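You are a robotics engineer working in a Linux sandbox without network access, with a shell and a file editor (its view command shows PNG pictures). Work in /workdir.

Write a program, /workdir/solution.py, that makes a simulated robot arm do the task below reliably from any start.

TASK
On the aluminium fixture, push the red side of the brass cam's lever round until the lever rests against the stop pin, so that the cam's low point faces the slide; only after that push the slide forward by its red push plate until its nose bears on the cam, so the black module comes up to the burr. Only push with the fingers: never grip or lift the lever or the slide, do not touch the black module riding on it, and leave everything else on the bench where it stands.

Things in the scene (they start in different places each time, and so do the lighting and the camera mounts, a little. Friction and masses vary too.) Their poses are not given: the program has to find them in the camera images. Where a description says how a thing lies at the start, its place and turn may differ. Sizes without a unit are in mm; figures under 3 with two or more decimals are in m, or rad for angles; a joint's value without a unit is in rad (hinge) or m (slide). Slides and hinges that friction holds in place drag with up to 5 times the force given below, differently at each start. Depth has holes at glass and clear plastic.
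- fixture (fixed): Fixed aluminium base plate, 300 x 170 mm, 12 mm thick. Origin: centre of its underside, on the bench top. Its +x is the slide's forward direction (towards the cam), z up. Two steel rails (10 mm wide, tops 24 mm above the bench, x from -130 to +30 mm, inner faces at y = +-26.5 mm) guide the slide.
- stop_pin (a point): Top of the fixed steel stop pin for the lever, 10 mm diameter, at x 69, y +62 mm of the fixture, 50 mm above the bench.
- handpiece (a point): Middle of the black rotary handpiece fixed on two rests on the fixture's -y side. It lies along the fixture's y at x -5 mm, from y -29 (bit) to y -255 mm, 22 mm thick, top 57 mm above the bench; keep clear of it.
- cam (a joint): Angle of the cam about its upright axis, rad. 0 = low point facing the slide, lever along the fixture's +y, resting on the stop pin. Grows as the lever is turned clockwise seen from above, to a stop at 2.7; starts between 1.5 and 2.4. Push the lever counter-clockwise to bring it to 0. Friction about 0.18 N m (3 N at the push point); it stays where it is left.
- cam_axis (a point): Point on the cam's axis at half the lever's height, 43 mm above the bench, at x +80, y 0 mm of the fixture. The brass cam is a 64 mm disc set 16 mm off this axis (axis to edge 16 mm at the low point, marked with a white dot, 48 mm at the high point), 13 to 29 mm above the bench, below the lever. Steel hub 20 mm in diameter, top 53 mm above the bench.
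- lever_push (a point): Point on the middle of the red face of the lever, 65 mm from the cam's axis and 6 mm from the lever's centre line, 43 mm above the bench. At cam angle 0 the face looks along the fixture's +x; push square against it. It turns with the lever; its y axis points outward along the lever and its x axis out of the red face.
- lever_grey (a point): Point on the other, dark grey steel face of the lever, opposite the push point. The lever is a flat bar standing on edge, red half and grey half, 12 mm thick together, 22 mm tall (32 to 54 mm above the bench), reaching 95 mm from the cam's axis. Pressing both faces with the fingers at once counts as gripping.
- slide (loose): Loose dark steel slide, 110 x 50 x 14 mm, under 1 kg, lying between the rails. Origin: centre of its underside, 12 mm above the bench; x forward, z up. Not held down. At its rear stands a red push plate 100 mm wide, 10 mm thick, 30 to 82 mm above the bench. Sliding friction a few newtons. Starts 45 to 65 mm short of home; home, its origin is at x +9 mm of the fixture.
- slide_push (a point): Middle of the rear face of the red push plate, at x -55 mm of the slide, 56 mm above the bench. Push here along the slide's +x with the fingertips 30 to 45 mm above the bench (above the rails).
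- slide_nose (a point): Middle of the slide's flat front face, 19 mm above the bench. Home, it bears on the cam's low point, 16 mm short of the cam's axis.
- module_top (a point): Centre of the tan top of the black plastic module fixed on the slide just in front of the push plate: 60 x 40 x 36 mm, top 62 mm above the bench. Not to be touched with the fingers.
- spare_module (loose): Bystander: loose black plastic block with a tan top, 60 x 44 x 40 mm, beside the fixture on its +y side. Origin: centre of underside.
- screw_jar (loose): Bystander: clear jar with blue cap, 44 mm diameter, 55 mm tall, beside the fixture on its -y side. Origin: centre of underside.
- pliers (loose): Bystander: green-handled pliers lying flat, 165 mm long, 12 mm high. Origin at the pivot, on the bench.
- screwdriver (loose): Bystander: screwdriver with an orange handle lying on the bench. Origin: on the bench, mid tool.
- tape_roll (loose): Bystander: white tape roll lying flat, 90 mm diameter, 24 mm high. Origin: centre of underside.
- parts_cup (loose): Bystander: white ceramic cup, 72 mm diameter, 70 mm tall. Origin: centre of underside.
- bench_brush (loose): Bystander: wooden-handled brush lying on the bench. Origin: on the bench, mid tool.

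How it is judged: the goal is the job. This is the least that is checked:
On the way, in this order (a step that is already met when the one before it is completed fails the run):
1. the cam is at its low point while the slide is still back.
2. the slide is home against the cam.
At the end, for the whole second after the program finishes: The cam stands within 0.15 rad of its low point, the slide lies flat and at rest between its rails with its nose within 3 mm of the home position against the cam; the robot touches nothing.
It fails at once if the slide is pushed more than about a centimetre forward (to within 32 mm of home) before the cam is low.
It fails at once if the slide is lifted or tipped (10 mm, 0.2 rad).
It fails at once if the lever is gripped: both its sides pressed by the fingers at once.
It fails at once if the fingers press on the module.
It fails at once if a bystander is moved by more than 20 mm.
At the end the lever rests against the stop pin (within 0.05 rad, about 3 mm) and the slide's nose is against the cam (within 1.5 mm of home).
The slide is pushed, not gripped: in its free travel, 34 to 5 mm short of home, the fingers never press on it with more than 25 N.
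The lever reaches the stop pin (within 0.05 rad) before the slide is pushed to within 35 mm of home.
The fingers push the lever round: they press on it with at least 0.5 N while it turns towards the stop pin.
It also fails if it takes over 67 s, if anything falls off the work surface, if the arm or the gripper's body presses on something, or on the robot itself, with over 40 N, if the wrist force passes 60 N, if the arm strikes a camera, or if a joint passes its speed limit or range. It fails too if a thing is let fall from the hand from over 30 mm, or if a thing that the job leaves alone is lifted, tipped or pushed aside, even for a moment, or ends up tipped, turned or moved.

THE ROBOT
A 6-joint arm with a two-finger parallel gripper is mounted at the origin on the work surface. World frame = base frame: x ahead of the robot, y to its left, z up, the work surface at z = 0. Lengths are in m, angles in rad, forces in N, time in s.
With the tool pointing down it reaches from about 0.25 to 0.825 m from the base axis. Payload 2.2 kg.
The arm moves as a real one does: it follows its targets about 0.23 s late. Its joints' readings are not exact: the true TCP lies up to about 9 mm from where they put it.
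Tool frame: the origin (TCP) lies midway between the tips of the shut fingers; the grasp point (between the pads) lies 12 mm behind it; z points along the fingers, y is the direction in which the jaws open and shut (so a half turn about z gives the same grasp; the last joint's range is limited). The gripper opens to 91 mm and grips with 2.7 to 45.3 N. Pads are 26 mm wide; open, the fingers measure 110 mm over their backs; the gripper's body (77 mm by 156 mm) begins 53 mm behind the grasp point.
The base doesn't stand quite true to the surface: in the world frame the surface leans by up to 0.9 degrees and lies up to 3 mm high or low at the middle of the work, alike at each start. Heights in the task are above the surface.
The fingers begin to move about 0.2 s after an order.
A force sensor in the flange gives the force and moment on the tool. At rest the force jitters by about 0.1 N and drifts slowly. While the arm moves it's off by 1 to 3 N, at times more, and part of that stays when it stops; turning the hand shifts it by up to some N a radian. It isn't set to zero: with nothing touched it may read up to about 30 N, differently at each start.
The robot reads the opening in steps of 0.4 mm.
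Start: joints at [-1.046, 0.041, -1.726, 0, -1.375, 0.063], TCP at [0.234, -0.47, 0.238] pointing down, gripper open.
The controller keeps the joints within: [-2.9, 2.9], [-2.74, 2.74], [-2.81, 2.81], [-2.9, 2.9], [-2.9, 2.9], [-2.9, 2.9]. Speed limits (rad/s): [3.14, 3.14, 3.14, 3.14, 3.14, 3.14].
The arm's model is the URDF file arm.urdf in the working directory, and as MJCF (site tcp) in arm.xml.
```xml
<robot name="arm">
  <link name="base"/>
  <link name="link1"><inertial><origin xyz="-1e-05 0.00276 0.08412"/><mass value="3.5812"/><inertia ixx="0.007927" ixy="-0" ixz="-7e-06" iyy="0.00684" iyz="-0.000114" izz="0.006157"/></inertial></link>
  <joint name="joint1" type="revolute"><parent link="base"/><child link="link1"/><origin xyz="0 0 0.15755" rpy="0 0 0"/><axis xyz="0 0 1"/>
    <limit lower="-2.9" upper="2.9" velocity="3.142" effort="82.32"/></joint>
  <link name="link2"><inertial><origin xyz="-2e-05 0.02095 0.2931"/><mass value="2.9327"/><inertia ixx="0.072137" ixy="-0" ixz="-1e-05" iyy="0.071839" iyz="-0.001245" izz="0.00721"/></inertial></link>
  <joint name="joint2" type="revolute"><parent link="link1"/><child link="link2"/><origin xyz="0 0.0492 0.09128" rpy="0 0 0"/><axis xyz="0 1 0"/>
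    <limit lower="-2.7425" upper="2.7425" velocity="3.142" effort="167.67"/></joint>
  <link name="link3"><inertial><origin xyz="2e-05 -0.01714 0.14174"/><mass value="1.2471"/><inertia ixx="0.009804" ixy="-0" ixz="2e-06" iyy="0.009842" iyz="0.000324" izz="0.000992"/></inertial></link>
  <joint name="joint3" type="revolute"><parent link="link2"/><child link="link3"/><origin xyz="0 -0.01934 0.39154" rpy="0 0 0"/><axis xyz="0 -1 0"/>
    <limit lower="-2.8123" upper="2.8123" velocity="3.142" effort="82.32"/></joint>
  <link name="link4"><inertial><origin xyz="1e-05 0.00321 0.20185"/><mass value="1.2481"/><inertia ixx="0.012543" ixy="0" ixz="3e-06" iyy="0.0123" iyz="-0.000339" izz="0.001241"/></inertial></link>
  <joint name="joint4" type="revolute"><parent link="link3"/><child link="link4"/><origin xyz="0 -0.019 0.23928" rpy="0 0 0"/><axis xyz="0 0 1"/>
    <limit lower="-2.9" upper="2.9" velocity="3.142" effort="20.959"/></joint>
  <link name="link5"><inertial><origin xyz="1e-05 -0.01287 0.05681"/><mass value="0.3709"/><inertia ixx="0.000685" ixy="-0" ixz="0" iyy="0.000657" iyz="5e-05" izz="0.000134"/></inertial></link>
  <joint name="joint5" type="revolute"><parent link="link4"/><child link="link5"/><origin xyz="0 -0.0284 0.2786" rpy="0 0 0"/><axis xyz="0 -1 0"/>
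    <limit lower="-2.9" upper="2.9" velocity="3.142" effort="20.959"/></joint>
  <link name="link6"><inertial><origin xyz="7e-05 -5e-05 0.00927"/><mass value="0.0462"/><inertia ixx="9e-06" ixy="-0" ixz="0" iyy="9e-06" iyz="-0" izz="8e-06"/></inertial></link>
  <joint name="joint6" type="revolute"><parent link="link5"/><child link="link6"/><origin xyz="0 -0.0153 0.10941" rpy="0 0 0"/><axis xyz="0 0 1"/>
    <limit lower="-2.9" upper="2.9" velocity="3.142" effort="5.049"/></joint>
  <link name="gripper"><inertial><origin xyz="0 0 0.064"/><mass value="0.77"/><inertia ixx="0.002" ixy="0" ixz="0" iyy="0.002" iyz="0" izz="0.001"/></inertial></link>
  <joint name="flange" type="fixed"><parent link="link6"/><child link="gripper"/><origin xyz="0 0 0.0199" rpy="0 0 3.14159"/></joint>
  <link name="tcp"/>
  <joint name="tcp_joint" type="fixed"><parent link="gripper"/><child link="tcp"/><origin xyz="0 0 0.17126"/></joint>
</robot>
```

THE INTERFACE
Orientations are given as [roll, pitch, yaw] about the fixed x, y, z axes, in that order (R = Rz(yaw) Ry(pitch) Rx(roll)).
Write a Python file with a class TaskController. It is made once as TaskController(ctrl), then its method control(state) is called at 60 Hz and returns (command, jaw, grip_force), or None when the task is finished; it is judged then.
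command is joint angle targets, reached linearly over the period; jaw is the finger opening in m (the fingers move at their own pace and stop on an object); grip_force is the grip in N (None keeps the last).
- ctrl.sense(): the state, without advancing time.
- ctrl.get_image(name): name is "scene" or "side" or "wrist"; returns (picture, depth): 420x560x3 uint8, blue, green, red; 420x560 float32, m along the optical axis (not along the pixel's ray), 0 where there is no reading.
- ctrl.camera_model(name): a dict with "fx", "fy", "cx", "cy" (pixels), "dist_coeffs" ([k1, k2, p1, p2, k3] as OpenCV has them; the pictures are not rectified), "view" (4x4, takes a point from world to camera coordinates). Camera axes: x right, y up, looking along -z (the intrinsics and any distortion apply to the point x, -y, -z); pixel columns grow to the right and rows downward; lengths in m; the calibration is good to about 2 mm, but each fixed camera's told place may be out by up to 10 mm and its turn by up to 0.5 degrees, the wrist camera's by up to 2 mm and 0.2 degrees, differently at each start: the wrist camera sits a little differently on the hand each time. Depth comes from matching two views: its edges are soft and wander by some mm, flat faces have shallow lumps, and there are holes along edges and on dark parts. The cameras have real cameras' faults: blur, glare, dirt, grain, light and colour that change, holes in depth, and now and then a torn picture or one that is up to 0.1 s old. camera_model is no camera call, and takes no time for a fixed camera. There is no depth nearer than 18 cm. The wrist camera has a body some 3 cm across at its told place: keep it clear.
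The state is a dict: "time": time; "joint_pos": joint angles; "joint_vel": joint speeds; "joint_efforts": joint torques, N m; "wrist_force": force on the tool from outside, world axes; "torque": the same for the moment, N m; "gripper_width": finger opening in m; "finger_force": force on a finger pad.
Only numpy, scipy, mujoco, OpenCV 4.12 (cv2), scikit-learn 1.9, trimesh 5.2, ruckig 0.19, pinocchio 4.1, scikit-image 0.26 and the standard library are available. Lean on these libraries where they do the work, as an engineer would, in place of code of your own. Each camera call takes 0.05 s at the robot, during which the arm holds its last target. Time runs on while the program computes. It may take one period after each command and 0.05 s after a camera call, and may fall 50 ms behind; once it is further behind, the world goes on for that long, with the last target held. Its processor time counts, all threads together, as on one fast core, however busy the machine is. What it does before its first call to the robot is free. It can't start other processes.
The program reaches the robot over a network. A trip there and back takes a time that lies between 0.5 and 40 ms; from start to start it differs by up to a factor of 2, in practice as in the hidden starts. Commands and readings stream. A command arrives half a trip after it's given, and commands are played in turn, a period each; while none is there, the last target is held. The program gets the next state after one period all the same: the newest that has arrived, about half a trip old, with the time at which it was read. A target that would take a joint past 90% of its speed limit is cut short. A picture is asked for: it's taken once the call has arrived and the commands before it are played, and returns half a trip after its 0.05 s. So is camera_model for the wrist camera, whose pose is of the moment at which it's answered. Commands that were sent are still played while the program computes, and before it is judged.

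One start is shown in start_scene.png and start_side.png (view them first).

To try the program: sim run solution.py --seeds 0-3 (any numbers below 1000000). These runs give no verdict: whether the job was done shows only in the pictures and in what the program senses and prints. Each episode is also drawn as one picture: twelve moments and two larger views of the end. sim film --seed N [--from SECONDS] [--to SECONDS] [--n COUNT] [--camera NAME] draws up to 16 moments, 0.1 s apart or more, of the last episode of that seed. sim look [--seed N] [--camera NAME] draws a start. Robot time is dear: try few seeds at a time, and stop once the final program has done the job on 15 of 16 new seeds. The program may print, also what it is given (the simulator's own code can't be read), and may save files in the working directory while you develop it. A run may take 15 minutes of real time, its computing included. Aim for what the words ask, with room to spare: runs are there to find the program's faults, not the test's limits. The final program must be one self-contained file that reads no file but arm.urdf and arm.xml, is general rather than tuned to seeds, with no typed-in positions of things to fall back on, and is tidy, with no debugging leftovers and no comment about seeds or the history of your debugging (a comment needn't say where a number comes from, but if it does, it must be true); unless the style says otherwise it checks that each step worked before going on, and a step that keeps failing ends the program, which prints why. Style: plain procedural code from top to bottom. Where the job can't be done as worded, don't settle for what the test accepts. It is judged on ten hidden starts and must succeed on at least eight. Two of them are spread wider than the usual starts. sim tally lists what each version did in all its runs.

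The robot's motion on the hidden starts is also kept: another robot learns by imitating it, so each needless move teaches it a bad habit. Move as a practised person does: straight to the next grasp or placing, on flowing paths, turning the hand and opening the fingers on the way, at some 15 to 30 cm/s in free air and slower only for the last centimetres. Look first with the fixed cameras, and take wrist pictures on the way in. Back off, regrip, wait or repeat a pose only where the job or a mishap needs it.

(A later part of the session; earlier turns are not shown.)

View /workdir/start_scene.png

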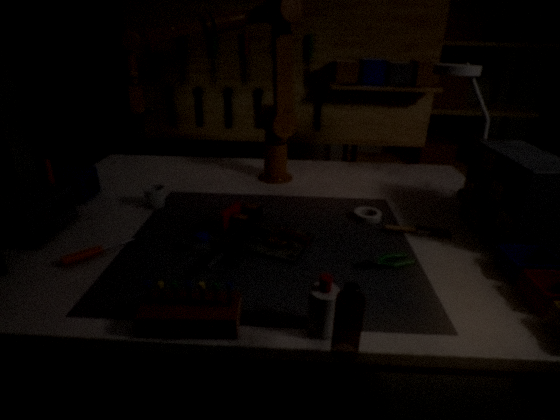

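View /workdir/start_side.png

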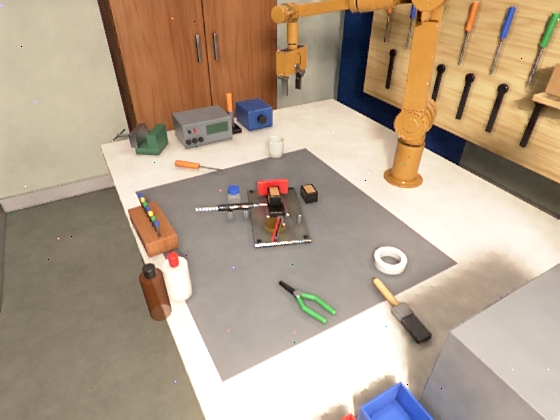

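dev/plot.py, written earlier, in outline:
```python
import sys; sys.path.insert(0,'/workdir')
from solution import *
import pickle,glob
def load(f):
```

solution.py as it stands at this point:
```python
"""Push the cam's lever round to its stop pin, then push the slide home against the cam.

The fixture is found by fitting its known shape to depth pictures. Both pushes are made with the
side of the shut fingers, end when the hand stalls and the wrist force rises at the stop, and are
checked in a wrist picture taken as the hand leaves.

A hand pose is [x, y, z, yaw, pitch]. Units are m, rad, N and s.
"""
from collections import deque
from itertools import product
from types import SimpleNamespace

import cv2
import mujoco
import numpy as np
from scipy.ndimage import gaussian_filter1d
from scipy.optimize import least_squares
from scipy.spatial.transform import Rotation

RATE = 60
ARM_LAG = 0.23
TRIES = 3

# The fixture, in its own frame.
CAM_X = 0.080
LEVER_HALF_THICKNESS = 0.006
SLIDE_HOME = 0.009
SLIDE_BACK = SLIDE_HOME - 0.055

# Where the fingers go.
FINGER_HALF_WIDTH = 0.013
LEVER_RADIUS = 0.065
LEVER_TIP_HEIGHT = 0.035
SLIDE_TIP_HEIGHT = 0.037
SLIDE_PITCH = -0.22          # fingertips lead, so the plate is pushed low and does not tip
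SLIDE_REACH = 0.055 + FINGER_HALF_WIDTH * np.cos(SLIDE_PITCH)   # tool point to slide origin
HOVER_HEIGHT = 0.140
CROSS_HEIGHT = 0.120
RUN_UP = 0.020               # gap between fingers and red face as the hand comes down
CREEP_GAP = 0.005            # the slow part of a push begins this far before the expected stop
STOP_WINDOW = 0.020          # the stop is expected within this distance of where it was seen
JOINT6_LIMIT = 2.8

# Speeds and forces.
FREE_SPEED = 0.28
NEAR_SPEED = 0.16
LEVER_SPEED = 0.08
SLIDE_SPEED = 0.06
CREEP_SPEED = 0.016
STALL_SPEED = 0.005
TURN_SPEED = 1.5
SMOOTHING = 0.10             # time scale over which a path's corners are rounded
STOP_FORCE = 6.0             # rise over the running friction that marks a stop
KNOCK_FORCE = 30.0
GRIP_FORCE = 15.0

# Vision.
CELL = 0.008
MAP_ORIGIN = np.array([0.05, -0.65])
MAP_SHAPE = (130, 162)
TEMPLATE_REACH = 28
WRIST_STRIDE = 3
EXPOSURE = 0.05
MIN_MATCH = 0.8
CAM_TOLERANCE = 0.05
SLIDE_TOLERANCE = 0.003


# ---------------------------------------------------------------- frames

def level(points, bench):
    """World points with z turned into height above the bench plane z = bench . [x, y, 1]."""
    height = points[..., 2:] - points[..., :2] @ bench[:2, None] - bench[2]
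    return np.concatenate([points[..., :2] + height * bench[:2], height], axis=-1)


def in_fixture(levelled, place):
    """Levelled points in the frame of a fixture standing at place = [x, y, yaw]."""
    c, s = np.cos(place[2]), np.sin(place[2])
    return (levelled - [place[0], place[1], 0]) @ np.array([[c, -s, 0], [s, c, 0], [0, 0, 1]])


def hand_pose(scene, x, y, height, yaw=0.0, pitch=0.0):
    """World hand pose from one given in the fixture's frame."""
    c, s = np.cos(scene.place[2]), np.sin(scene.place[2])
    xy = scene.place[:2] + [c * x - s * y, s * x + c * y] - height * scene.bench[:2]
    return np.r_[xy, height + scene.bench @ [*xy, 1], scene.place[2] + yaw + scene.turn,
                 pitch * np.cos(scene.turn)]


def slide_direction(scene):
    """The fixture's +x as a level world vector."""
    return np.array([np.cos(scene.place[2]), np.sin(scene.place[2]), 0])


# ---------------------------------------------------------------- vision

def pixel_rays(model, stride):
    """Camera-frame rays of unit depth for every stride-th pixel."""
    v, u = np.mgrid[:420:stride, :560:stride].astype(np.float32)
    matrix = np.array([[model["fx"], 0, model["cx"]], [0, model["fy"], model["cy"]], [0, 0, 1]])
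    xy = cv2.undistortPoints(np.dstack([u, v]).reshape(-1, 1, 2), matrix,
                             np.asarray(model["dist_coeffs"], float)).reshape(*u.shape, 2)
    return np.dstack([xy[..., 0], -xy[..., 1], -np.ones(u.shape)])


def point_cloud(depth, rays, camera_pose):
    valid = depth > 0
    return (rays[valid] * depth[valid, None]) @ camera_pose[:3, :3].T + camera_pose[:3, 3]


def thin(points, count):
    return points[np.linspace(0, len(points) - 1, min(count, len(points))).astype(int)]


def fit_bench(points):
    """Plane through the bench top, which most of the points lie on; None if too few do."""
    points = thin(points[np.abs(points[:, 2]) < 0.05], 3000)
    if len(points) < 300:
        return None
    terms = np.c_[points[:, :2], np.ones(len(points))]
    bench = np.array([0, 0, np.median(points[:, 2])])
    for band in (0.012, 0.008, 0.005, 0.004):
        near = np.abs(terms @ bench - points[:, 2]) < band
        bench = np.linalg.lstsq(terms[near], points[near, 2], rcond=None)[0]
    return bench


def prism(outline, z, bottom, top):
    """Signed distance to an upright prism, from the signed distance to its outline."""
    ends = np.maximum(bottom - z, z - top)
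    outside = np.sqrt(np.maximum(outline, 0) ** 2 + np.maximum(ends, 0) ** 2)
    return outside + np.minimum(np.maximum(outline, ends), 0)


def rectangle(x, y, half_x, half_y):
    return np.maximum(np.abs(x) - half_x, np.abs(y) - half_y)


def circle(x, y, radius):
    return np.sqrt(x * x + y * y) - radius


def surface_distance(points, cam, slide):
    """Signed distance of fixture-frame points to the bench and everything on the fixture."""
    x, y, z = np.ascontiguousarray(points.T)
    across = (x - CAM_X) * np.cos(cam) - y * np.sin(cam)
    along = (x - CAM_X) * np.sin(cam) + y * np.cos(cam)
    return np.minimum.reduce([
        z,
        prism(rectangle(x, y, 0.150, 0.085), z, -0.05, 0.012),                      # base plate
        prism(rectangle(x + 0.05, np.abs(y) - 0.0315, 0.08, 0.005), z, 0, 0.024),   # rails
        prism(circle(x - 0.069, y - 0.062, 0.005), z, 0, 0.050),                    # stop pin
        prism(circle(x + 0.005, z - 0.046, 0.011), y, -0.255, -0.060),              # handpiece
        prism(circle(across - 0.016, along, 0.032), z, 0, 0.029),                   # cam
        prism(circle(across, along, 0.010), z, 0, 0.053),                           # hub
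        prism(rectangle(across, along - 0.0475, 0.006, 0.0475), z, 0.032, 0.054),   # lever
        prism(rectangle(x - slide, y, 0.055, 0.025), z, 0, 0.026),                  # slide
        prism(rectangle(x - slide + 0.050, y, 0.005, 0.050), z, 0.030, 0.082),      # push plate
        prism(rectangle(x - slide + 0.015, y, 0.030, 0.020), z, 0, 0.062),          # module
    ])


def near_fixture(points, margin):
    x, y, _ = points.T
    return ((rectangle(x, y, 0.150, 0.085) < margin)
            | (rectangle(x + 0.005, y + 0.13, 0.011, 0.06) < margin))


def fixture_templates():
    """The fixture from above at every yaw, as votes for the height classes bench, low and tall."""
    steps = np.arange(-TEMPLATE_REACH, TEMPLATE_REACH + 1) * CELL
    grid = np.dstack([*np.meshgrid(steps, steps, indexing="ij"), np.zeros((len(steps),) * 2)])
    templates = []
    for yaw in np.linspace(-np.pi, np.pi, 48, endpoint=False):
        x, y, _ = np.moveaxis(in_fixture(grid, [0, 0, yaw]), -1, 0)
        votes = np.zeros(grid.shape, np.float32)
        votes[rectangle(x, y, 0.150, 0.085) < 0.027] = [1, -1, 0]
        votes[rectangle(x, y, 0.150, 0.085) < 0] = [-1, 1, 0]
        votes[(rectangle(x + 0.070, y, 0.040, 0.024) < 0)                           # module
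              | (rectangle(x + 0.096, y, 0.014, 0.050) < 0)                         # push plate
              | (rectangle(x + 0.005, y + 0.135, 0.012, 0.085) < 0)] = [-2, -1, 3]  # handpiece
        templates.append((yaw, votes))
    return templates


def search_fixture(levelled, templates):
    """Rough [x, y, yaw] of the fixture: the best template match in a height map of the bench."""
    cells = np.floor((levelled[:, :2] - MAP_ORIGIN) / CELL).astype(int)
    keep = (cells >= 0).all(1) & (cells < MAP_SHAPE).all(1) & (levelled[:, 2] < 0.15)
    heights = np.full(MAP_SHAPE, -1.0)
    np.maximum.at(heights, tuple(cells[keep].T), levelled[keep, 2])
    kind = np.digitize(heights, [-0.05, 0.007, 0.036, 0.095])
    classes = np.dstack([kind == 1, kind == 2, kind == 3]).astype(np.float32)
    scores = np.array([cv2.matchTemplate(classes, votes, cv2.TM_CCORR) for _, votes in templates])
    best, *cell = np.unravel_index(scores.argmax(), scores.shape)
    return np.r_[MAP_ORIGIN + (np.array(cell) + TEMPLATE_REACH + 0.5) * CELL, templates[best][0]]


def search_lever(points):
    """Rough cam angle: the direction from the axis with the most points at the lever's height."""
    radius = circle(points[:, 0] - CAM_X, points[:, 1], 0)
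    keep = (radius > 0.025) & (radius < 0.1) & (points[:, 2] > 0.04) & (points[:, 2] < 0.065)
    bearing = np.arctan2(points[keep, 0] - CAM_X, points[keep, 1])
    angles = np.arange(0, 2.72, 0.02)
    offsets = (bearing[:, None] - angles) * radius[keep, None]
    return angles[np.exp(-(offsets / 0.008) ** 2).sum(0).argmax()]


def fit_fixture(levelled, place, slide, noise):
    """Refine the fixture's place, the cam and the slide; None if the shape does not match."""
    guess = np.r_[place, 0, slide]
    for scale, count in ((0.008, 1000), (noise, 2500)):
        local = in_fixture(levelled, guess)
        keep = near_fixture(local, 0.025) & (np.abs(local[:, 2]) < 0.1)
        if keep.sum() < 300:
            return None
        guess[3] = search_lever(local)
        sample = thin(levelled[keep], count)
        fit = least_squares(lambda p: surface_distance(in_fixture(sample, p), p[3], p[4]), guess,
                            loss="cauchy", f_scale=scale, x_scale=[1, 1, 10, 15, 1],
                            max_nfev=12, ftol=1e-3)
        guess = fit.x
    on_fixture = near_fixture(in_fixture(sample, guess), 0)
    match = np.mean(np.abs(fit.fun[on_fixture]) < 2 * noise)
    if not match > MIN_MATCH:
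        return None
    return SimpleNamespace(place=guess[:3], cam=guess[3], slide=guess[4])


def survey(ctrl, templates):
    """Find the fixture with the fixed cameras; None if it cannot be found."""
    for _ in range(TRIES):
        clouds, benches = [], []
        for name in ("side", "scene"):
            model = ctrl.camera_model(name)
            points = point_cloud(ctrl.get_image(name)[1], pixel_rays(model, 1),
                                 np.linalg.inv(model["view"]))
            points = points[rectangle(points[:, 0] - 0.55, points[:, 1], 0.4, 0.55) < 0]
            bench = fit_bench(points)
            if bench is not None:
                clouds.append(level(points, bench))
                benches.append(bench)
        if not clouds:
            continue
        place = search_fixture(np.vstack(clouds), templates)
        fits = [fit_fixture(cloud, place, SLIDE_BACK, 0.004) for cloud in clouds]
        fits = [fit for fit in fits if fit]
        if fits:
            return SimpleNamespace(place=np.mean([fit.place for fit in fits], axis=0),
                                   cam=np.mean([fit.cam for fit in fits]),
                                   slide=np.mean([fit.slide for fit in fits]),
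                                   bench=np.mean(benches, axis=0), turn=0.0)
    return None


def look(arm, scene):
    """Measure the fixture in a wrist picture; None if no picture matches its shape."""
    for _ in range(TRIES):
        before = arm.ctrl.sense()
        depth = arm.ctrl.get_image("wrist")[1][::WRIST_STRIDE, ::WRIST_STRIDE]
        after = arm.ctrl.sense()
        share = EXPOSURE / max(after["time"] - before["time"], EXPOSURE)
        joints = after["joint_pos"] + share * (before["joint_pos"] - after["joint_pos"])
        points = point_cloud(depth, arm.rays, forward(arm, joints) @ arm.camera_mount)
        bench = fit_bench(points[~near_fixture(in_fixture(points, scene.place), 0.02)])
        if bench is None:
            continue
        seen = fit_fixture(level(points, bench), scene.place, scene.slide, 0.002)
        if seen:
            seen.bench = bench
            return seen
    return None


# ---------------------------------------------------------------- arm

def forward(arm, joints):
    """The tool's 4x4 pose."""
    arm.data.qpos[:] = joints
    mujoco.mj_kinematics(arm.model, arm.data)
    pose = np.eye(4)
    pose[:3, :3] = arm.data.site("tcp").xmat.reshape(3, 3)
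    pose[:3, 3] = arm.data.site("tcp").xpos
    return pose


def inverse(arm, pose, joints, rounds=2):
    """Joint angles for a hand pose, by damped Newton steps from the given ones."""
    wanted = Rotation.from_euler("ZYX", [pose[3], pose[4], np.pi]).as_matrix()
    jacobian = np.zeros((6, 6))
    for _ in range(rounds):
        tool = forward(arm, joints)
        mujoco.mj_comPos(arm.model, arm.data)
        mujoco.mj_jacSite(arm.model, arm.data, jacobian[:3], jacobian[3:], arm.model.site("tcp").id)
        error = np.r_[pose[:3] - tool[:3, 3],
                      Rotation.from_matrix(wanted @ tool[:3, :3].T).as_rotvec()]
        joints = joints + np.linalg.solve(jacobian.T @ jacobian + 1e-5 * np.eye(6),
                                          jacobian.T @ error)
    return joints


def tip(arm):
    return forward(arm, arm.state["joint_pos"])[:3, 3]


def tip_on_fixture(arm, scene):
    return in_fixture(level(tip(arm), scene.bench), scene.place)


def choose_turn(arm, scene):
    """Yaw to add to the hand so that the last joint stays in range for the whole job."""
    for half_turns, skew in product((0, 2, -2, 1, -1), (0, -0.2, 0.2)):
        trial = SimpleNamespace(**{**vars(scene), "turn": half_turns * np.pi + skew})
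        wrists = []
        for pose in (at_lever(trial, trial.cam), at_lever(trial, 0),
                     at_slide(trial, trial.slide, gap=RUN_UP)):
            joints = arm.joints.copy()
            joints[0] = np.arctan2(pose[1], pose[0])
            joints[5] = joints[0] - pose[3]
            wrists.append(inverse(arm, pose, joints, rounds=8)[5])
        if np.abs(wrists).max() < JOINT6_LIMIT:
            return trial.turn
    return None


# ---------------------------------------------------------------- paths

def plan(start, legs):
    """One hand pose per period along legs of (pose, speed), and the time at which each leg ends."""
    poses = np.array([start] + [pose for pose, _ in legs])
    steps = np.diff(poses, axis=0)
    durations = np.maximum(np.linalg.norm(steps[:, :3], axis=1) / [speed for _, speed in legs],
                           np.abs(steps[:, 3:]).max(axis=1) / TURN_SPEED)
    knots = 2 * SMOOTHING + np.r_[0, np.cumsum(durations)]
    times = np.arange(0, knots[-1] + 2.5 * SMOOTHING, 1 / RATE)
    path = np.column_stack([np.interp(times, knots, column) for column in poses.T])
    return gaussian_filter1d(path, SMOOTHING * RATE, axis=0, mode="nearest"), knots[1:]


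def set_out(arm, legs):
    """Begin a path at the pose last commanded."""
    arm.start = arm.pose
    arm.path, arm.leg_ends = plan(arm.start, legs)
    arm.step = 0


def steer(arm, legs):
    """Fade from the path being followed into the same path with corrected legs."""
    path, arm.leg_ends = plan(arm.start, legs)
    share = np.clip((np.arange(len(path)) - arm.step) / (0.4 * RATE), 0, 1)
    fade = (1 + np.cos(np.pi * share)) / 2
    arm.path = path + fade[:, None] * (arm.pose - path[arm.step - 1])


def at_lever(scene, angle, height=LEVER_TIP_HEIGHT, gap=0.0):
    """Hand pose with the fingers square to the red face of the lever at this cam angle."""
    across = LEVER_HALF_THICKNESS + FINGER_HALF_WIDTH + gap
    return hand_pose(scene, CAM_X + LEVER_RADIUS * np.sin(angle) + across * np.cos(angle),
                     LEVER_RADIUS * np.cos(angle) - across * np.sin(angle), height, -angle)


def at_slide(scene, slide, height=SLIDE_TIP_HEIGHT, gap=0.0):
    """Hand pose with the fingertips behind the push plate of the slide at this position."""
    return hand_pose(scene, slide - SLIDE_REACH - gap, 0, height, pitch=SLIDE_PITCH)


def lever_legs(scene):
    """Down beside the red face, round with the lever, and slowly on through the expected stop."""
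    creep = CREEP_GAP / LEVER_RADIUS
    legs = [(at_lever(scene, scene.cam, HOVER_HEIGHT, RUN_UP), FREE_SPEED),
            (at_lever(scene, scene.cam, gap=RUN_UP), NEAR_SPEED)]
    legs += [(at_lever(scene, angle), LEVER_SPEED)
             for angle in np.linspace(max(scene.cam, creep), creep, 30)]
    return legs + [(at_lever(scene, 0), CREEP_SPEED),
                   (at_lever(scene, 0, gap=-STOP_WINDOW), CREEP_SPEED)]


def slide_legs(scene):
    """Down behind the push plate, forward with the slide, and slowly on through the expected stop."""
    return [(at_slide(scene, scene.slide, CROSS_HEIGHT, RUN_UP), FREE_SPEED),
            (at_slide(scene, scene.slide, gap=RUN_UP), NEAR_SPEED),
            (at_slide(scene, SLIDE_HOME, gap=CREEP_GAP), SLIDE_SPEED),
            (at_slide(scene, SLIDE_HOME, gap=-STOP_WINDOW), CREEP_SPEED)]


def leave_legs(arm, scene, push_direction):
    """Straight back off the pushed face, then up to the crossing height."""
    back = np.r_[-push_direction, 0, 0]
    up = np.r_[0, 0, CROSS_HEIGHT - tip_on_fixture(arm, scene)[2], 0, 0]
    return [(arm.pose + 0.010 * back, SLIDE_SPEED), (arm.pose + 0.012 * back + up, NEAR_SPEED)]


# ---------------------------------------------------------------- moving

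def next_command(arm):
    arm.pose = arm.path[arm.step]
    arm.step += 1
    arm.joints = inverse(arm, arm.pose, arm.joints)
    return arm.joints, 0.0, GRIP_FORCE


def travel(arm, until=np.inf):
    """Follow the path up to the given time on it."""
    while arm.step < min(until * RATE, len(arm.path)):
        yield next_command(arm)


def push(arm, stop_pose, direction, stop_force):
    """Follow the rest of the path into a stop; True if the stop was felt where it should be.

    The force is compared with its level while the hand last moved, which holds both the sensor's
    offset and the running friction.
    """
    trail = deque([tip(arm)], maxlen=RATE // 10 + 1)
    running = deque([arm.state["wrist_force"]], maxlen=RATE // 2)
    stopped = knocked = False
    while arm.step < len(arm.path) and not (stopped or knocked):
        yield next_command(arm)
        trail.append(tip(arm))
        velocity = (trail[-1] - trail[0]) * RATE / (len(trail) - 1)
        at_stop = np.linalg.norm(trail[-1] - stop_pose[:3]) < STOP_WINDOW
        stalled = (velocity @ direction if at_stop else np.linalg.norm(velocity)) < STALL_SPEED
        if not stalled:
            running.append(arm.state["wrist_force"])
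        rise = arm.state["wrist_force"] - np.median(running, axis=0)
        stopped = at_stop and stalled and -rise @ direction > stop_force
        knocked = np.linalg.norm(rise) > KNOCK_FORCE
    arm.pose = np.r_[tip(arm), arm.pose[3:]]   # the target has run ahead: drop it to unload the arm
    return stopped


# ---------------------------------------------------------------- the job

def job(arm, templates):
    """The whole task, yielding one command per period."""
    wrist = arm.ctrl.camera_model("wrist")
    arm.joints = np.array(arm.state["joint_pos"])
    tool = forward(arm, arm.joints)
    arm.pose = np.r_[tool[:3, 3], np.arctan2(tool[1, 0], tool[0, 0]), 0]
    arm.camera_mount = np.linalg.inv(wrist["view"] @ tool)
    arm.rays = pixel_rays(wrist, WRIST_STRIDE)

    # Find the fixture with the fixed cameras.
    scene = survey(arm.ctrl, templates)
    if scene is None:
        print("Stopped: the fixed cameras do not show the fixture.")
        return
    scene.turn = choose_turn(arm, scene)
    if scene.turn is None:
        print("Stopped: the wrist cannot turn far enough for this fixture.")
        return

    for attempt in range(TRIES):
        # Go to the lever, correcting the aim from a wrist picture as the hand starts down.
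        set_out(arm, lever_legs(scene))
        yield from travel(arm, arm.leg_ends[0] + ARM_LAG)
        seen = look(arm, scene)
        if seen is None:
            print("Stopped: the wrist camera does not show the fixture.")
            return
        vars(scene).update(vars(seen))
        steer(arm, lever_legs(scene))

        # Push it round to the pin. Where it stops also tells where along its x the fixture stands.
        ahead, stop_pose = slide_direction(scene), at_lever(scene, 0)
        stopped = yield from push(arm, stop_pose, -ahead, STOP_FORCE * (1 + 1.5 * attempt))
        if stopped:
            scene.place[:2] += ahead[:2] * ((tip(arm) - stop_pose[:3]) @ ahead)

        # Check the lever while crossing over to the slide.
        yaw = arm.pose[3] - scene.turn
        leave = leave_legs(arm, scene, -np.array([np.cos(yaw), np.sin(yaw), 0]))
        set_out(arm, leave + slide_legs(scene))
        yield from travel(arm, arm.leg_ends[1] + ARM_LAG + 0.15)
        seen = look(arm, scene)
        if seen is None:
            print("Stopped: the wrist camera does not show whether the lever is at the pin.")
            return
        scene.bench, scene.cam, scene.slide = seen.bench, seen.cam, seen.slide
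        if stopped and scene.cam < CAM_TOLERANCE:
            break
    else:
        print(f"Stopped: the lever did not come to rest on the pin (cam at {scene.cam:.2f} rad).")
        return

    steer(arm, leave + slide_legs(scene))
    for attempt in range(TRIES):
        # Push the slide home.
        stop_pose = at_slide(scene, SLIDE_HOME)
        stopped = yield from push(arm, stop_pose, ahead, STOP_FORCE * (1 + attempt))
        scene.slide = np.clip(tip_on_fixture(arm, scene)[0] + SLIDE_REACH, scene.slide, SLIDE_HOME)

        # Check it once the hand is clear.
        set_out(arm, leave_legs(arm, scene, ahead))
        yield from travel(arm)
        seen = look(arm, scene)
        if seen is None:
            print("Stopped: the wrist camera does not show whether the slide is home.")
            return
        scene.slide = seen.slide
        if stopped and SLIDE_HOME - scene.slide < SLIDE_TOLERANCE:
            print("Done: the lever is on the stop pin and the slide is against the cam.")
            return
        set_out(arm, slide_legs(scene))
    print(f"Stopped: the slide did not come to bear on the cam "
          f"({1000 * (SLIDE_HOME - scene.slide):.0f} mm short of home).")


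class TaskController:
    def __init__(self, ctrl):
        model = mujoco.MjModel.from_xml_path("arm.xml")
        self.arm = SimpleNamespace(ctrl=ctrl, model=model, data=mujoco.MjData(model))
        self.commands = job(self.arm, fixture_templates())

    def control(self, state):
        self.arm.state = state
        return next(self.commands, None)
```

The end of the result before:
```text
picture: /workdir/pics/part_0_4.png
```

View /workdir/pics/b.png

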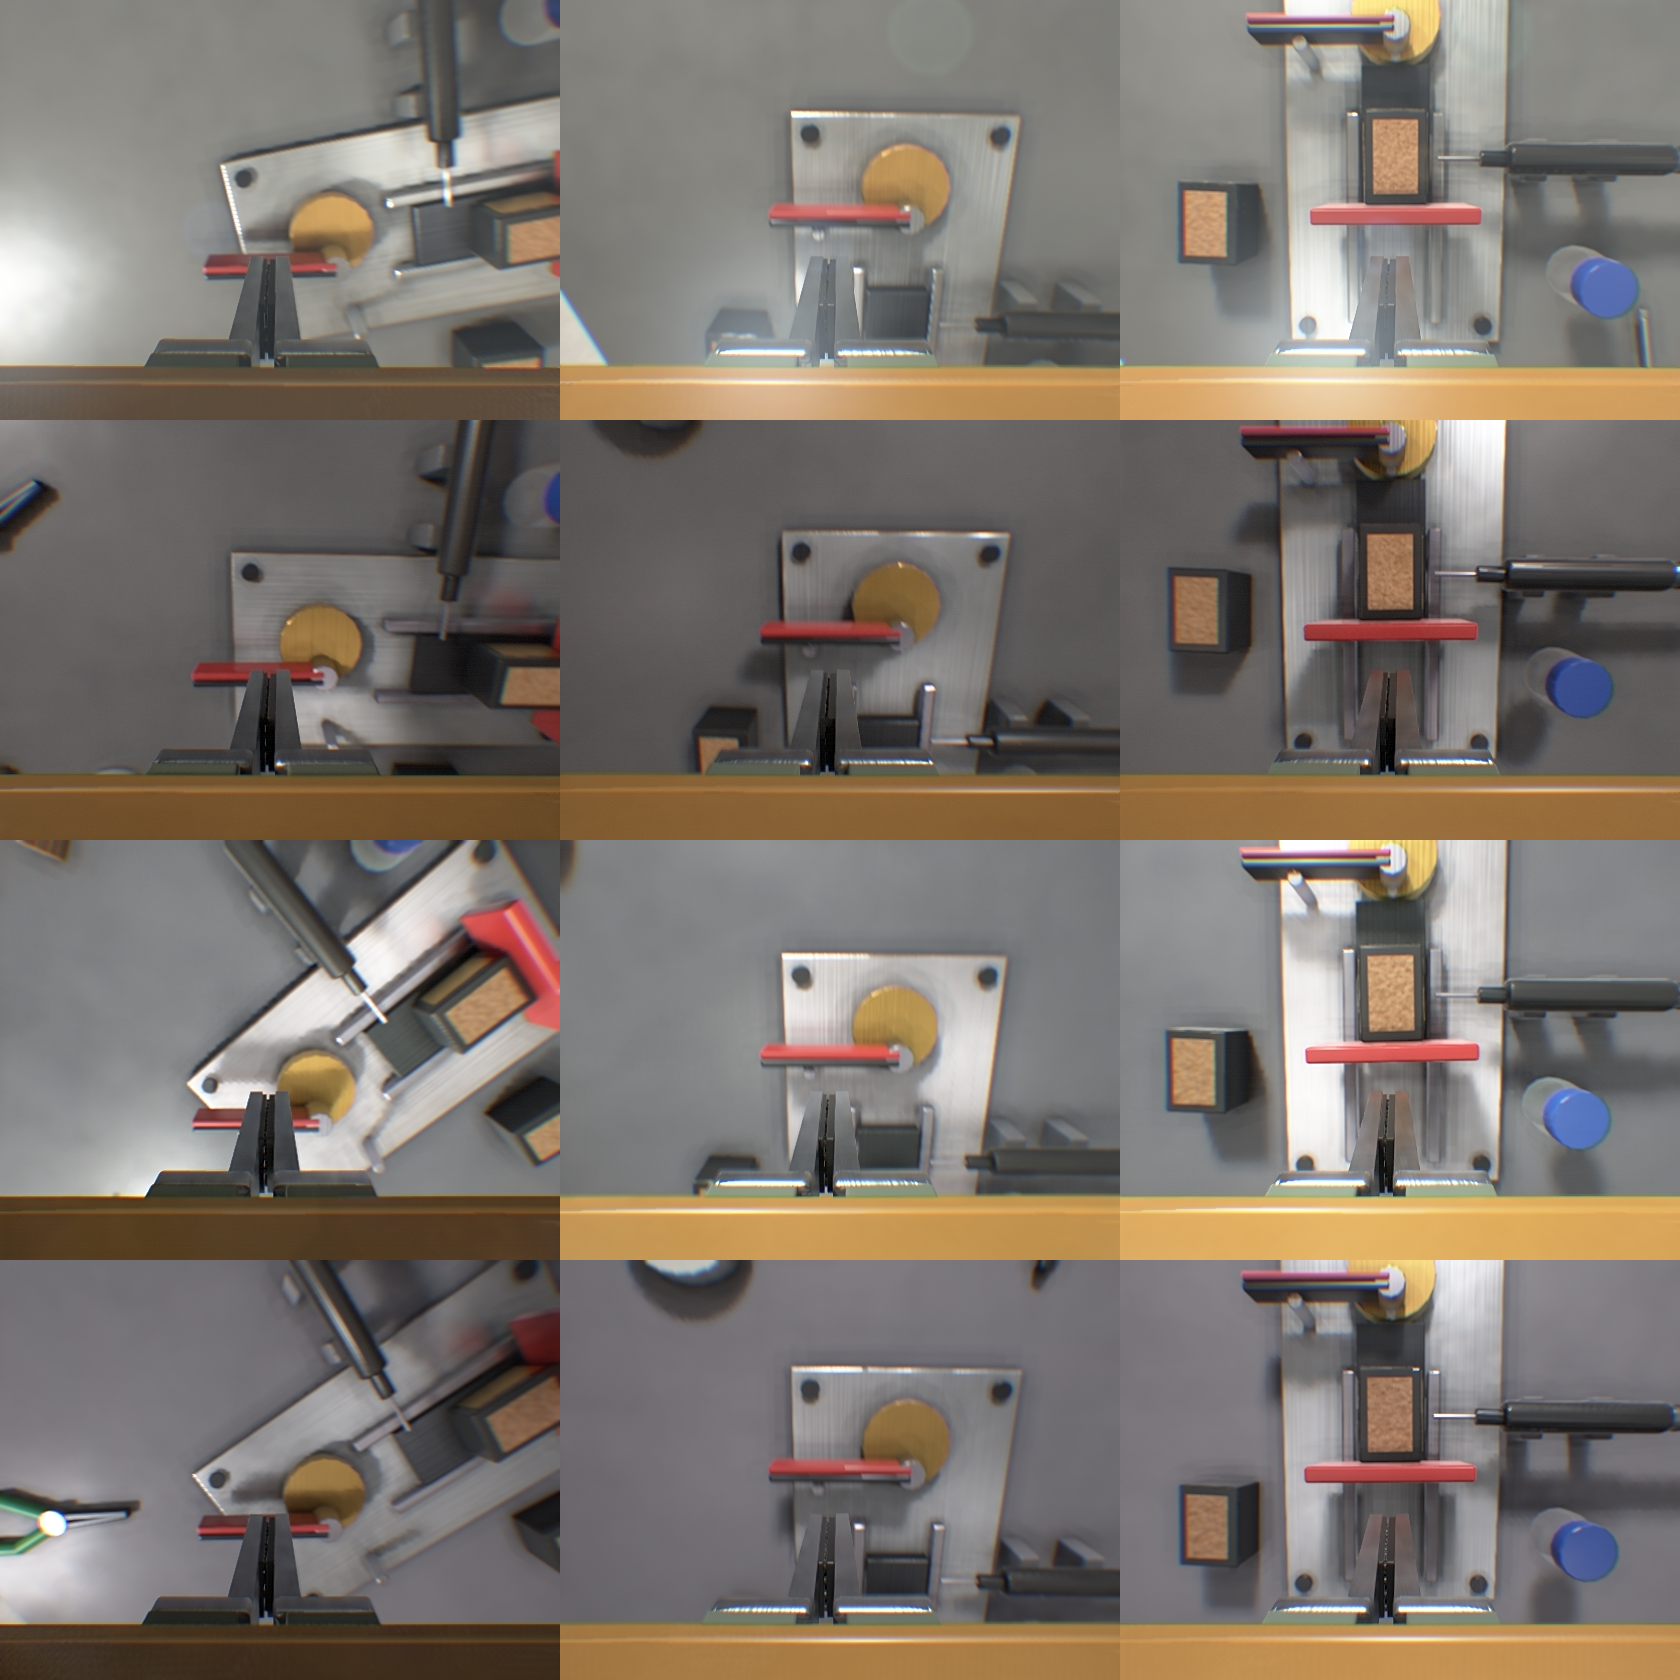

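```bash
cd /workdir; cat > dev/t8.py <<'E'
import sys; sys.path.insert(0,'/workdir'); sys.path.insert(0,'dev')
from solution import *
import solution as S
from plot import arm
import pickle,glob
np.set_printoptions(precision=4,suppress=True,linewidth=170)
ls=S.least_squares
def ls2(*a,**k):
    r=ls(*a,**k); print('    ',a[1],'->',r.x,r.nfev,r.status,r.cost*1e3); return r
S.least_squares=ls2
L=pickle.load(open(sorted(glob.glob('data/run*'))[-2],'rb'))
i,pri,s=L['looks'][0]; n,(im,dp),a,b=L['pics'][i]
sh=.05/(b['time']-a['time']); q=b['joint_pos']+sh*(a['joint_pos']-b['joint_pos'])
P=point_cloud(dp[::3,::3],L['rays'],forward(arm,q)@L['mount']); Q=level(P,s['bench'])
for sl in (pri['slide'],-.05,-.04): print(fit_fixture(Q,pri['place'],sl,.002))
P=level(point_cloud(dp,pixel_rays(L['wrist_m'],1),forward(arm,q)@L['mount']),s['bench']); X=in_fixture(P,s['place'])
Z=np.zeros(dp.shape); Z[dp>0]=X[:,2]; z=cv2.applyColorMap(np.clip((Z+.01)/.11*255,0,255).astype(np.uint8),cv2.COLORMAP_TURBO); z[dp==0]=0
top=np.zeros((420,800,3),np.uint8); o=np.argsort(X[:,2]); u=((X[o,0]+.2)*2000).astype(int); v=((.105-X[o,1])*2000).astype(int); k=(u>=0)&(u<800)&(v>=0)&(v<420)
top[v[k],u[k]]=z[dp>0][o][k]
for x in (-.0443+.055,-.0443+.015,-.0443-.045,-.0443-.055,.15): cv2.line(top,(int((x+.2)*2000),0),(int((x+.2)*2000),420),(255,255,255))
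cv2.imwrite('pics/a.png',np.hstack([z,top]))
E
python dev/t8.py
```

View /workdir/pics/a.png

```text
     [ 0.5816 -0.0253  1.2047  2.32   -0.0456] -> [ 0.5922 -0.0188  1.2062  2.2839 -0.0375] 6 2 2.8905817365002577
     [ 0.5922 -0.0188  1.2062  2.32   -0.0375] -> [ 0.5923 -0.0193  1.209   2.2795 -0.0351] 5 2 1.7653185080247795
namespace(place=array([ 0.5923, -0.0193,  1.209 ]), cam=np.float64(2.2795195043033676), slide=np.float64(-0.03512682848186616))
     [ 0.5816 -0.0253  1.2047  2.32   -0.05  ] -> [ 0.5922 -0.0188  1.2062  2.2838 -0.0375] 7 2 2.8905807751398296
     [ 0.5922 -0.0188  1.2062  2.32   -0.0375] -> [ 0.5923 -0.0193  1.209   2.2795 -0.0351] 5 2 1.7653185118039814
namespace(place=array([ 0.5923, -0.0193,  1.209 ]), cam=np.float64(2.2795187631743814), slide=np.float64(-0.0351268757372298))
     [ 0.5816 -0.0253  1.2047  2.32   -0.04  ] -> [ 0.5922 -0.0191  1.2086  2.2849 -0.0446] 6 2 2.4591769765062073
     [ 0.5922 -0.0191  1.2086  2.32   -0.0446] -> [ 0.5921 -0.0197  1.2113  2.2778 -0.0439] 7 2 1.3801266563314256
namespace(place=array([ 0.5921, -0.0197,  1.2113]), cam=np.float64(2.2778207125511583), slide=np.float64(-0.04389106225933292))
```

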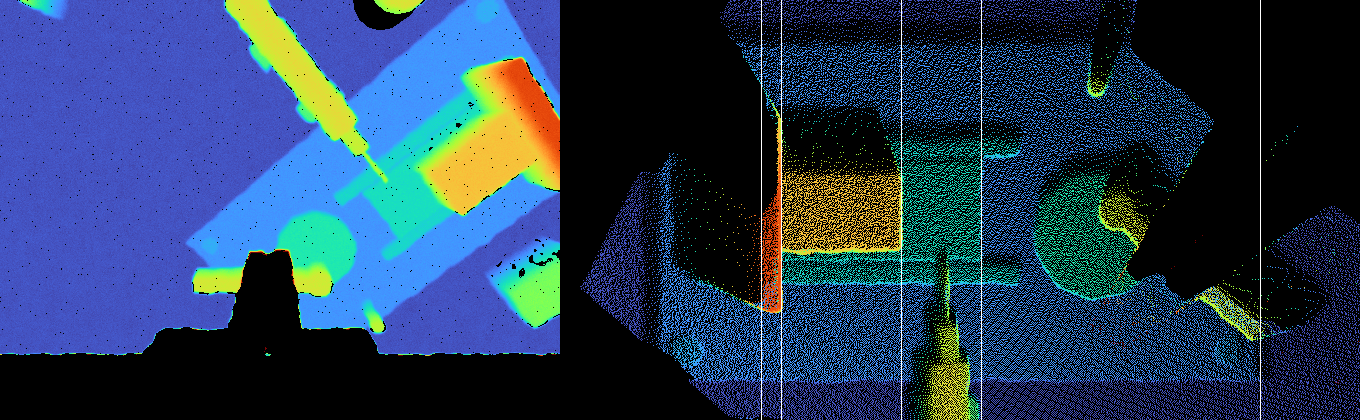

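```bash
cd /workdir; python - <<'E'
s=open('solution.py').read()
def rep(a,b):
    global s
    assert s.count(a)==1,a
    s=s.replace(a,b)
rep('''def fit_fixture(levelled, place, slide, noise):''','''def search_slide(points, cam, scale):
    """Rough slide position, tried over the whole travel: the thin push plate has false fits."""
    points = thin(points[rectangle(points[:, 0] + 0.03, points[:, 1], 0.1, 0.055) < 0], 400)
    slides = SLIDE_HOME - np.arange(0, 0.085, 0.003)[::-1]
    costs = [np.log1p((surface_distance(points, cam, slide) / scale) ** 2).sum() for slide in slides]
    return slides[np.argmin(costs)]


def fit_fixture(levelled, place, noise):''')
rep("guess = np.r_[place, 0, slide]","guess = np.r_[place, 0, 0]")
rep("        guess[3] = search_lever(local)\n","        guess[3] = search_lever(local)\n        guess[4] = search_slide(local[keep], guess[3], scale)\n")
rep("place, SLIDE_BACK, 0.004","place, 0.004")
rep("scene.place, scene.slide, 0.002","scene.place, 0.002")
rep("SLIDE_BACK = SLIDE_HOME - 0.055\n","")
rep("        scene.slide = np.clip(tip_on_fixture(arm, scene)[0] + SLIDE_REACH, scene.slide, SLIDE_HOME)\n","")
rep("        vars(scene).update(vars(seen))\n","        scene.place, scene.bench, scene.cam = seen.place, seen.bench, seen.cam\n")
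open('solution.py','w').write(s)
E
cat > dev/t9.py <<'E'
import sys; sys.path.insert(0,'/workdir'); sys.path.insert(0,'dev')
from solution import *
from plot import arm
import pickle,glob,time
cv2.setNumThreads(1)
np.set_printoptions(precision=4,suppress=True,linewidth=170)
rng=np.random.default_rng(0)
for f in sorted(glob.glob('data/run*'))[-int(sys.argv[1]):]:
    L=pickle.load(open(f,'rb')); print(f, 'survey slide %.4f'%0)
    for i,pri,s in L['looks']:
        n,(im,dp),a,b=L['pics'][i]
        sh=.05/(b['time']-a['time']); q=b['joint_pos']+sh*(a['joint_pos']-b['joint_pos']); out=[]; t=time.time()
        for k in range(16):
            d=dp.copy()
            if k%2: d[cv2.resize(rng.normal(size=(28,37)),(560,420),interpolation=cv2.INTER_CUBIC)>.5]=0
            P=point_cloud(d[::3,::3],L['rays'],forward(arm,q)@L['mount'])
            an=k*np.pi/8; pl=s['place']+[.028*np.cos(an),.028*np.sin(an),rng.normal()*.03]
            bb=fit_bench(P[~near_fixture(in_fixture(P,pl),.02)]); r=fit_fixture(level(P,bb),pl,.002)
            if r: out.append(np.r_[r.place,r.cam,r.slide,bb@[*r.place[:2],1]])
        print('  ',len(out),np.median(out,0),np.abs(out-np.median(out,0)).max(0),round((time.time()-t)/16,3))
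T=fixture_templates()
class C:
    def __init__(s,D,kill): s.D=D; s.k=kill
    def camera_model(s,n): return s.D[n+'_m']
    def get_image(s,n): return s.D[n][1][0], s.D[n][1][1]*(n!=s.k)
for f in sorted(glob.glob('data/fix*')):
    D=pickle.load(open(f,'rb'))
    print(*[np.r_[(s:=survey(C(D,k),T)).place,s.cam,s.slide] for k in ('','side','scene')])
E
OMP_NUM_THREADS=1 python dev/t9.py 6
```

```text
data/run_1799214917.256.pkl survey slide 0.0000
   16 [ 0.4792  0.0617  1.1576  1.9796 -0.0395  0.0028] [0.0002 0.0003 0.0024 0.0043 0.0003 0.0001] 0.045
   16 [ 0.4791  0.0618  1.1584  0.228  -0.0392  0.0035] [0.0011 0.0007 0.0045 0.0077 0.0005 0.0001] 0.046
   16 [ 0.4784  0.062   1.1576  0.2261 -0.0395  0.003 ] [0.0006 0.0002 0.003  0.0074 0.0002 0.0001] 0.048
   16 [ 0.4793  0.0639  1.1576 -0.0001 -0.0394  0.0037] [0.0003 0.0002 0.0019 0.0066 0.0002 0.    ] 0.047
   16 [ 0.4811  0.06    1.1574 -0.0019  0.0083  0.0046] [0.0008 0.0004 0.0031 0.0104 0.0004 0.    ] 0.043
data/run_1799214917.689.pkl survey slide 0.0000
   16 [ 0.5938  0.022   1.9069  1.9917 -0.0494  0.0019] [0.0003 0.0004 0.0024 0.0035 0.0007 0.0001] 0.046
   16 [ 0.5917  0.0172  1.9019  0.2512 -0.05    0.0037] [0.0004 0.0003 0.0025 0.0053 0.0002 0.    ] 0.044
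   16 [ 0.5904  0.0201  1.9002  0.2503 -0.0498  0.0033] [0.0005 0.0002 0.0058 0.0068 0.0004 0.    ] 0.042
   16 [ 0.5928  0.0169  1.9065  0.0151 -0.0492  0.0039] [0.0005 0.0003 0.0031 0.0067 0.0003 0.0001] 0.044
   16 [ 0.5918  0.0183  1.9019 -0.0023  0.0084  0.0038] [0.0002 0.0003 0.0026 0.0072 0.0005 0.    ] 0.044
data/run_1799215048.758.pkl survey slide 0.0000
   16 [ 0.4847 -0.1117  1.2171  1.7524 -0.0429  0.0029] [0.0003 0.0003 0.0022 0.0084 0.0005 0.0001] 0.046
   16 [ 0.4859 -0.1122  1.2184  0.007  -0.0435  0.0027] [0.001  0.0005 0.0036 0.0139 0.0008 0.0001] 0.049
   16 [ 0.4867 -0.1139  1.2162 -0.0007  0.0086  0.0028] [0.0004 0.0003 0.0032 0.0128 0.0007 0.    ] 0.044
data/run_1799215048.919.pkl survey slide 0.0000
   16 [ 0.5301  0.0141  1.3736  1.5434 -0.054   0.0005] [0.0002 0.0003 0.0024 0.0061 0.0004 0.0001] 0.046
   16 [ 0.5279  0.0157  1.3708  0.0065 -0.0547  0.0023] [0.0007 0.0003 0.0032 0.0105 0.0004 0.    ] 0.043
   16 [ 0.5299  0.0147  1.3682 -0.0027  0.0085  0.0036] [0.0006 0.0002 0.0045 0.0073 0.0002 0.    ] 0.043
data/run_1799215049.470.pkl survey slide 0.0000
   16 [ 0.5922 -0.0195  1.2106  2.2789 -0.044   0.0001] [0.0002 0.0004 0.0025 0.0078 0.0005 0.    ] 0.041
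   16 [ 0.5917 -0.0168  1.2092  0.0081 -0.0441  0.0001] [0.0011 0.0005 0.0026 0.0074 0.0002 0.0001] 0.041
   16 [ 0.5929 -0.0171  1.2081 -0.0014  0.0087  0.0008] [0.0003 0.0002 0.0019 0.0057 0.0003 0.    ] 0.041
data/run_1799215049.805.pkl survey slide 0.0000
   16 [ 0.5858  0.0542  1.6121  2.1638 -0.0533  0.0046] [0.0002 0.0005 0.0012 0.0138 0.0005 0.    ] 0.043
   16 [ 0.5848  0.0531  1.6139  0.0113 -0.0533  0.006 ] [0.0004 0.0002 0.0031 0.006  0.0003 0.    ] 0.046
   16 [ 0.5849  0.054   1.6094 -0.0046  0.0084  0.0063] [0.0006 0.0003 0.0032 0.0111 0.0005 0.    ] 0.044
[ 0.5906  0.0131  1.9133  1.9995 -0.0504] [ 0.5938  0.0121  1.9114  2.0369 -0.0493] [ 0.5874  0.014   1.916   1.9709 -0.0513]
[ 0.5795  0.0517  1.6142  2.1277 -0.0544] [ 0.5783  0.0494  1.6196  2.1661 -0.0538] [ 0.5806  0.0541  1.6092  2.0882 -0.0546]
[ 0.4727  0.0566  1.1636  2.0029 -0.0395] [ 0.4753  0.0582  1.1655  2.0274 -0.04  ] [ 0.4695  0.055   1.1613  1.9989 -0.0388]
[ 0.4814 -0.1085  1.2324  1.7814 -0.0424] [ 0.4718 -0.1097  1.2282  1.7467 -0.0433] [ 0.491  -0.1072  1.2374  1.8218 -0.0416]
[ 0.5819 -0.0261  1.2101  2.2948 -0.0442] [ 0.58   -0.0241  1.2147  2.2756 -0.0437] [ 0.5838 -0.028   1.2054  2.3139 -0.0446]
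[ 0.5229  0.0041  1.3831  1.5188 -0.0552] [ 0.5247  0.0014  1.3892  1.4949 -0.0565] [ 0.5213  0.0067  1.3781  1.5415 -0.0542]
[ 0.5548 -0.127   1.4501  2.148  -0.0353] [ 0.5581 -0.1337  1.4594  2.1144 -0.0356] [ 0.5517 -0.1202  1.4412  2.1838 -0.0346]
[ 0.5729  0.1516  1.3313  2.2183 -0.0501] [ 0.5705  0.156   1.3314  2.2201 -0.0499] [ 0.5749  0.1473  1.3243  2.2087 -0.0503]
```

```bash
cd /workdir; python - <<'E'
s=open('solution.py').read()
def rep(a,b):
    global s
    assert s.count(a)==1,a
    s=s.replace(a,b)
rep('''shape."""
    for _ in range(TRIES):
        before''','''shape."""
    for attempt in range(TRIES):
        before''')
rep('''        if seen:
            seen.bench''','''        if seen and (attempt or np.linalg.norm(seen.place[:2] - scene.place[:2]) < STALE_JUMP):
            seen.bench''')
rep("MIN_MATCH = 0.8\n","MIN_MATCH = 0.8              # share of the depth points that must lie on the fitted shape\nSTALE_JUMP = 0.016           # a larger jump in the fixture's place may be an old picture\n")
rep('''            print("Done: the lever is on the stop pin and the slide is against the cam.")
''','''            print(f"Done: both stops felt; the wrist camera shows the cam at {seen.cam:.3f} rad "
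                  f"and the slide {1000 * (SLIDE_HOME - seen.slide):.1f} mm from home.")
''')
open('solution.py','w').write(s)
E
python - <<'E'
import sys; sys.path.insert(0,'/workdir'); sys.path.insert(0,'/workdir/dev')
from solution import *
from plot import arm
import collections
arm.joints=np.array([-1.046,.041,-1.726,0,-1.375,.063]); rng=np.random.default_rng(0)
for psi in np.arange(.4,2.9,.3):
    c=collections.Counter(); mx=0; vmax=0
    for k in range(25):
        sc=SimpleNamespace(place=np.r_[rng.uniform(.42,.66),rng.uniform(-.22,.22),psi],cam=rng.uniform(1.4,2.6),slide=-.056,bench=np.zeros(3),turn=0)
        t=choose_turn(arm,sc); c[t if t is None else round(t,1)]+=1
        if t is None or k>6: continue
        sc.turn=t; T=forward(arm,arm.joints); legs=lever_legs(sc); up=legs[-1][0]+[0,0,.085,0,0]
        path,_=plan(np.r_[T[:3,3],np.arctan2(T[1,0],T[0,0]),0],legs+[(up,.16)]+slide_legs(sc)); q=arm.joints
        for p in path:
            q2=inverse(arm,p,q); vmax=max(vmax,abs(q2-q).max()*60); q=q2; mx=max(mx,abs(q).max())
    print(round(psi,1),dict(c),round(mx,2),round(vmax,2))
E
(cat solution.py dev/wrap.txt; cat <<'E'
choose_turn=lambda a,s:-0.2
_p2=push; _n=[0]
def push(arm,stop,*a):
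    _n[0]+=1
    if _n[0]==2: arm.path=arm.path[:len(arm.path)-int(60*(0.025/0.016+0.25+0.12))]
    r=yield from _p2(arm,stop,*a); return r
E
) > dev/forced.py; sim run dev/forced.py --seeds 6 | sed 's/np.float64//g'
```

```text
0.4 {0.0: 25} 2.65 1.18
0.7 {0.0: 25} 2.33 1.18
1.0 {0.0: 25} 2.26 1.22
1.3 {0.0: 25} 2.21 1.24
1.6 {0.0: 25} 2.24 1.32
1.9 {0.0: 25} 2.42 1.33
2.2 {0.0: 25} 2.61 1.37
2.5 {0.0: 19, -0.2: 6} 2.73 1.42
2.8 {0.0: 11, -0.2: 5, -3.1: 9} 2.78 1.45
seed 6: ran (15.09 s, 0.22 s of it while the program computed)
  peaks (forces smoothed over 0.04 s; joint_speed as a share of its limit): {'wrist_N': 15.4, 'joint_speed': 0.4}
  printed:
    survey namespace(place=array([ 0.555 , -0.1268,  1.4488]), cam=(2.134245214600745), slide=(-0.03525164658824671), bench=array([-0.0013,  0.0139, -0.0005]), turn=0.0)
    look t=2.96 [ 0.0994 -0.0537  0.1339] (array([ 0.559 , -0.1289,  1.4459]), 2.117, -0.0353, '', 0.0031) cpu 0.044
    push t=6.28 True [0.1007 0.0657 0.0337]
    look t=7.58 [0.0689 0.0513 0.12  ] (array([ 0.5586, -0.1274,  1.4454]), 0.003, -0.0353, '', 0.0042) cpu 0.036
    push t=9.53 False [-0.0843  0.0006  0.0359]
    look t=10.68 [-0.095  -0.0004  0.1119] (array([ 0.5589, -0.129 ,  1.4455]), -0.004, -0.0074, '', 0.0042) cpu 0.038
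    push t=12.58 True [-0.0615  0.0003  0.0364]
    look t=13.73 [-0.072  -0.0006  0.1121] (array([ 0.5592, -0.1288,  1.4445]), -0.002, 0.0087, '', 0.0043) cpu 0.041
    Done: both stops felt; the wrist camera shows the cam at -0.002 rad and the slide 0.3 mm from home.
seed 6 drawn, picture: /workdir/pics/film_17_6.png
1 run
```

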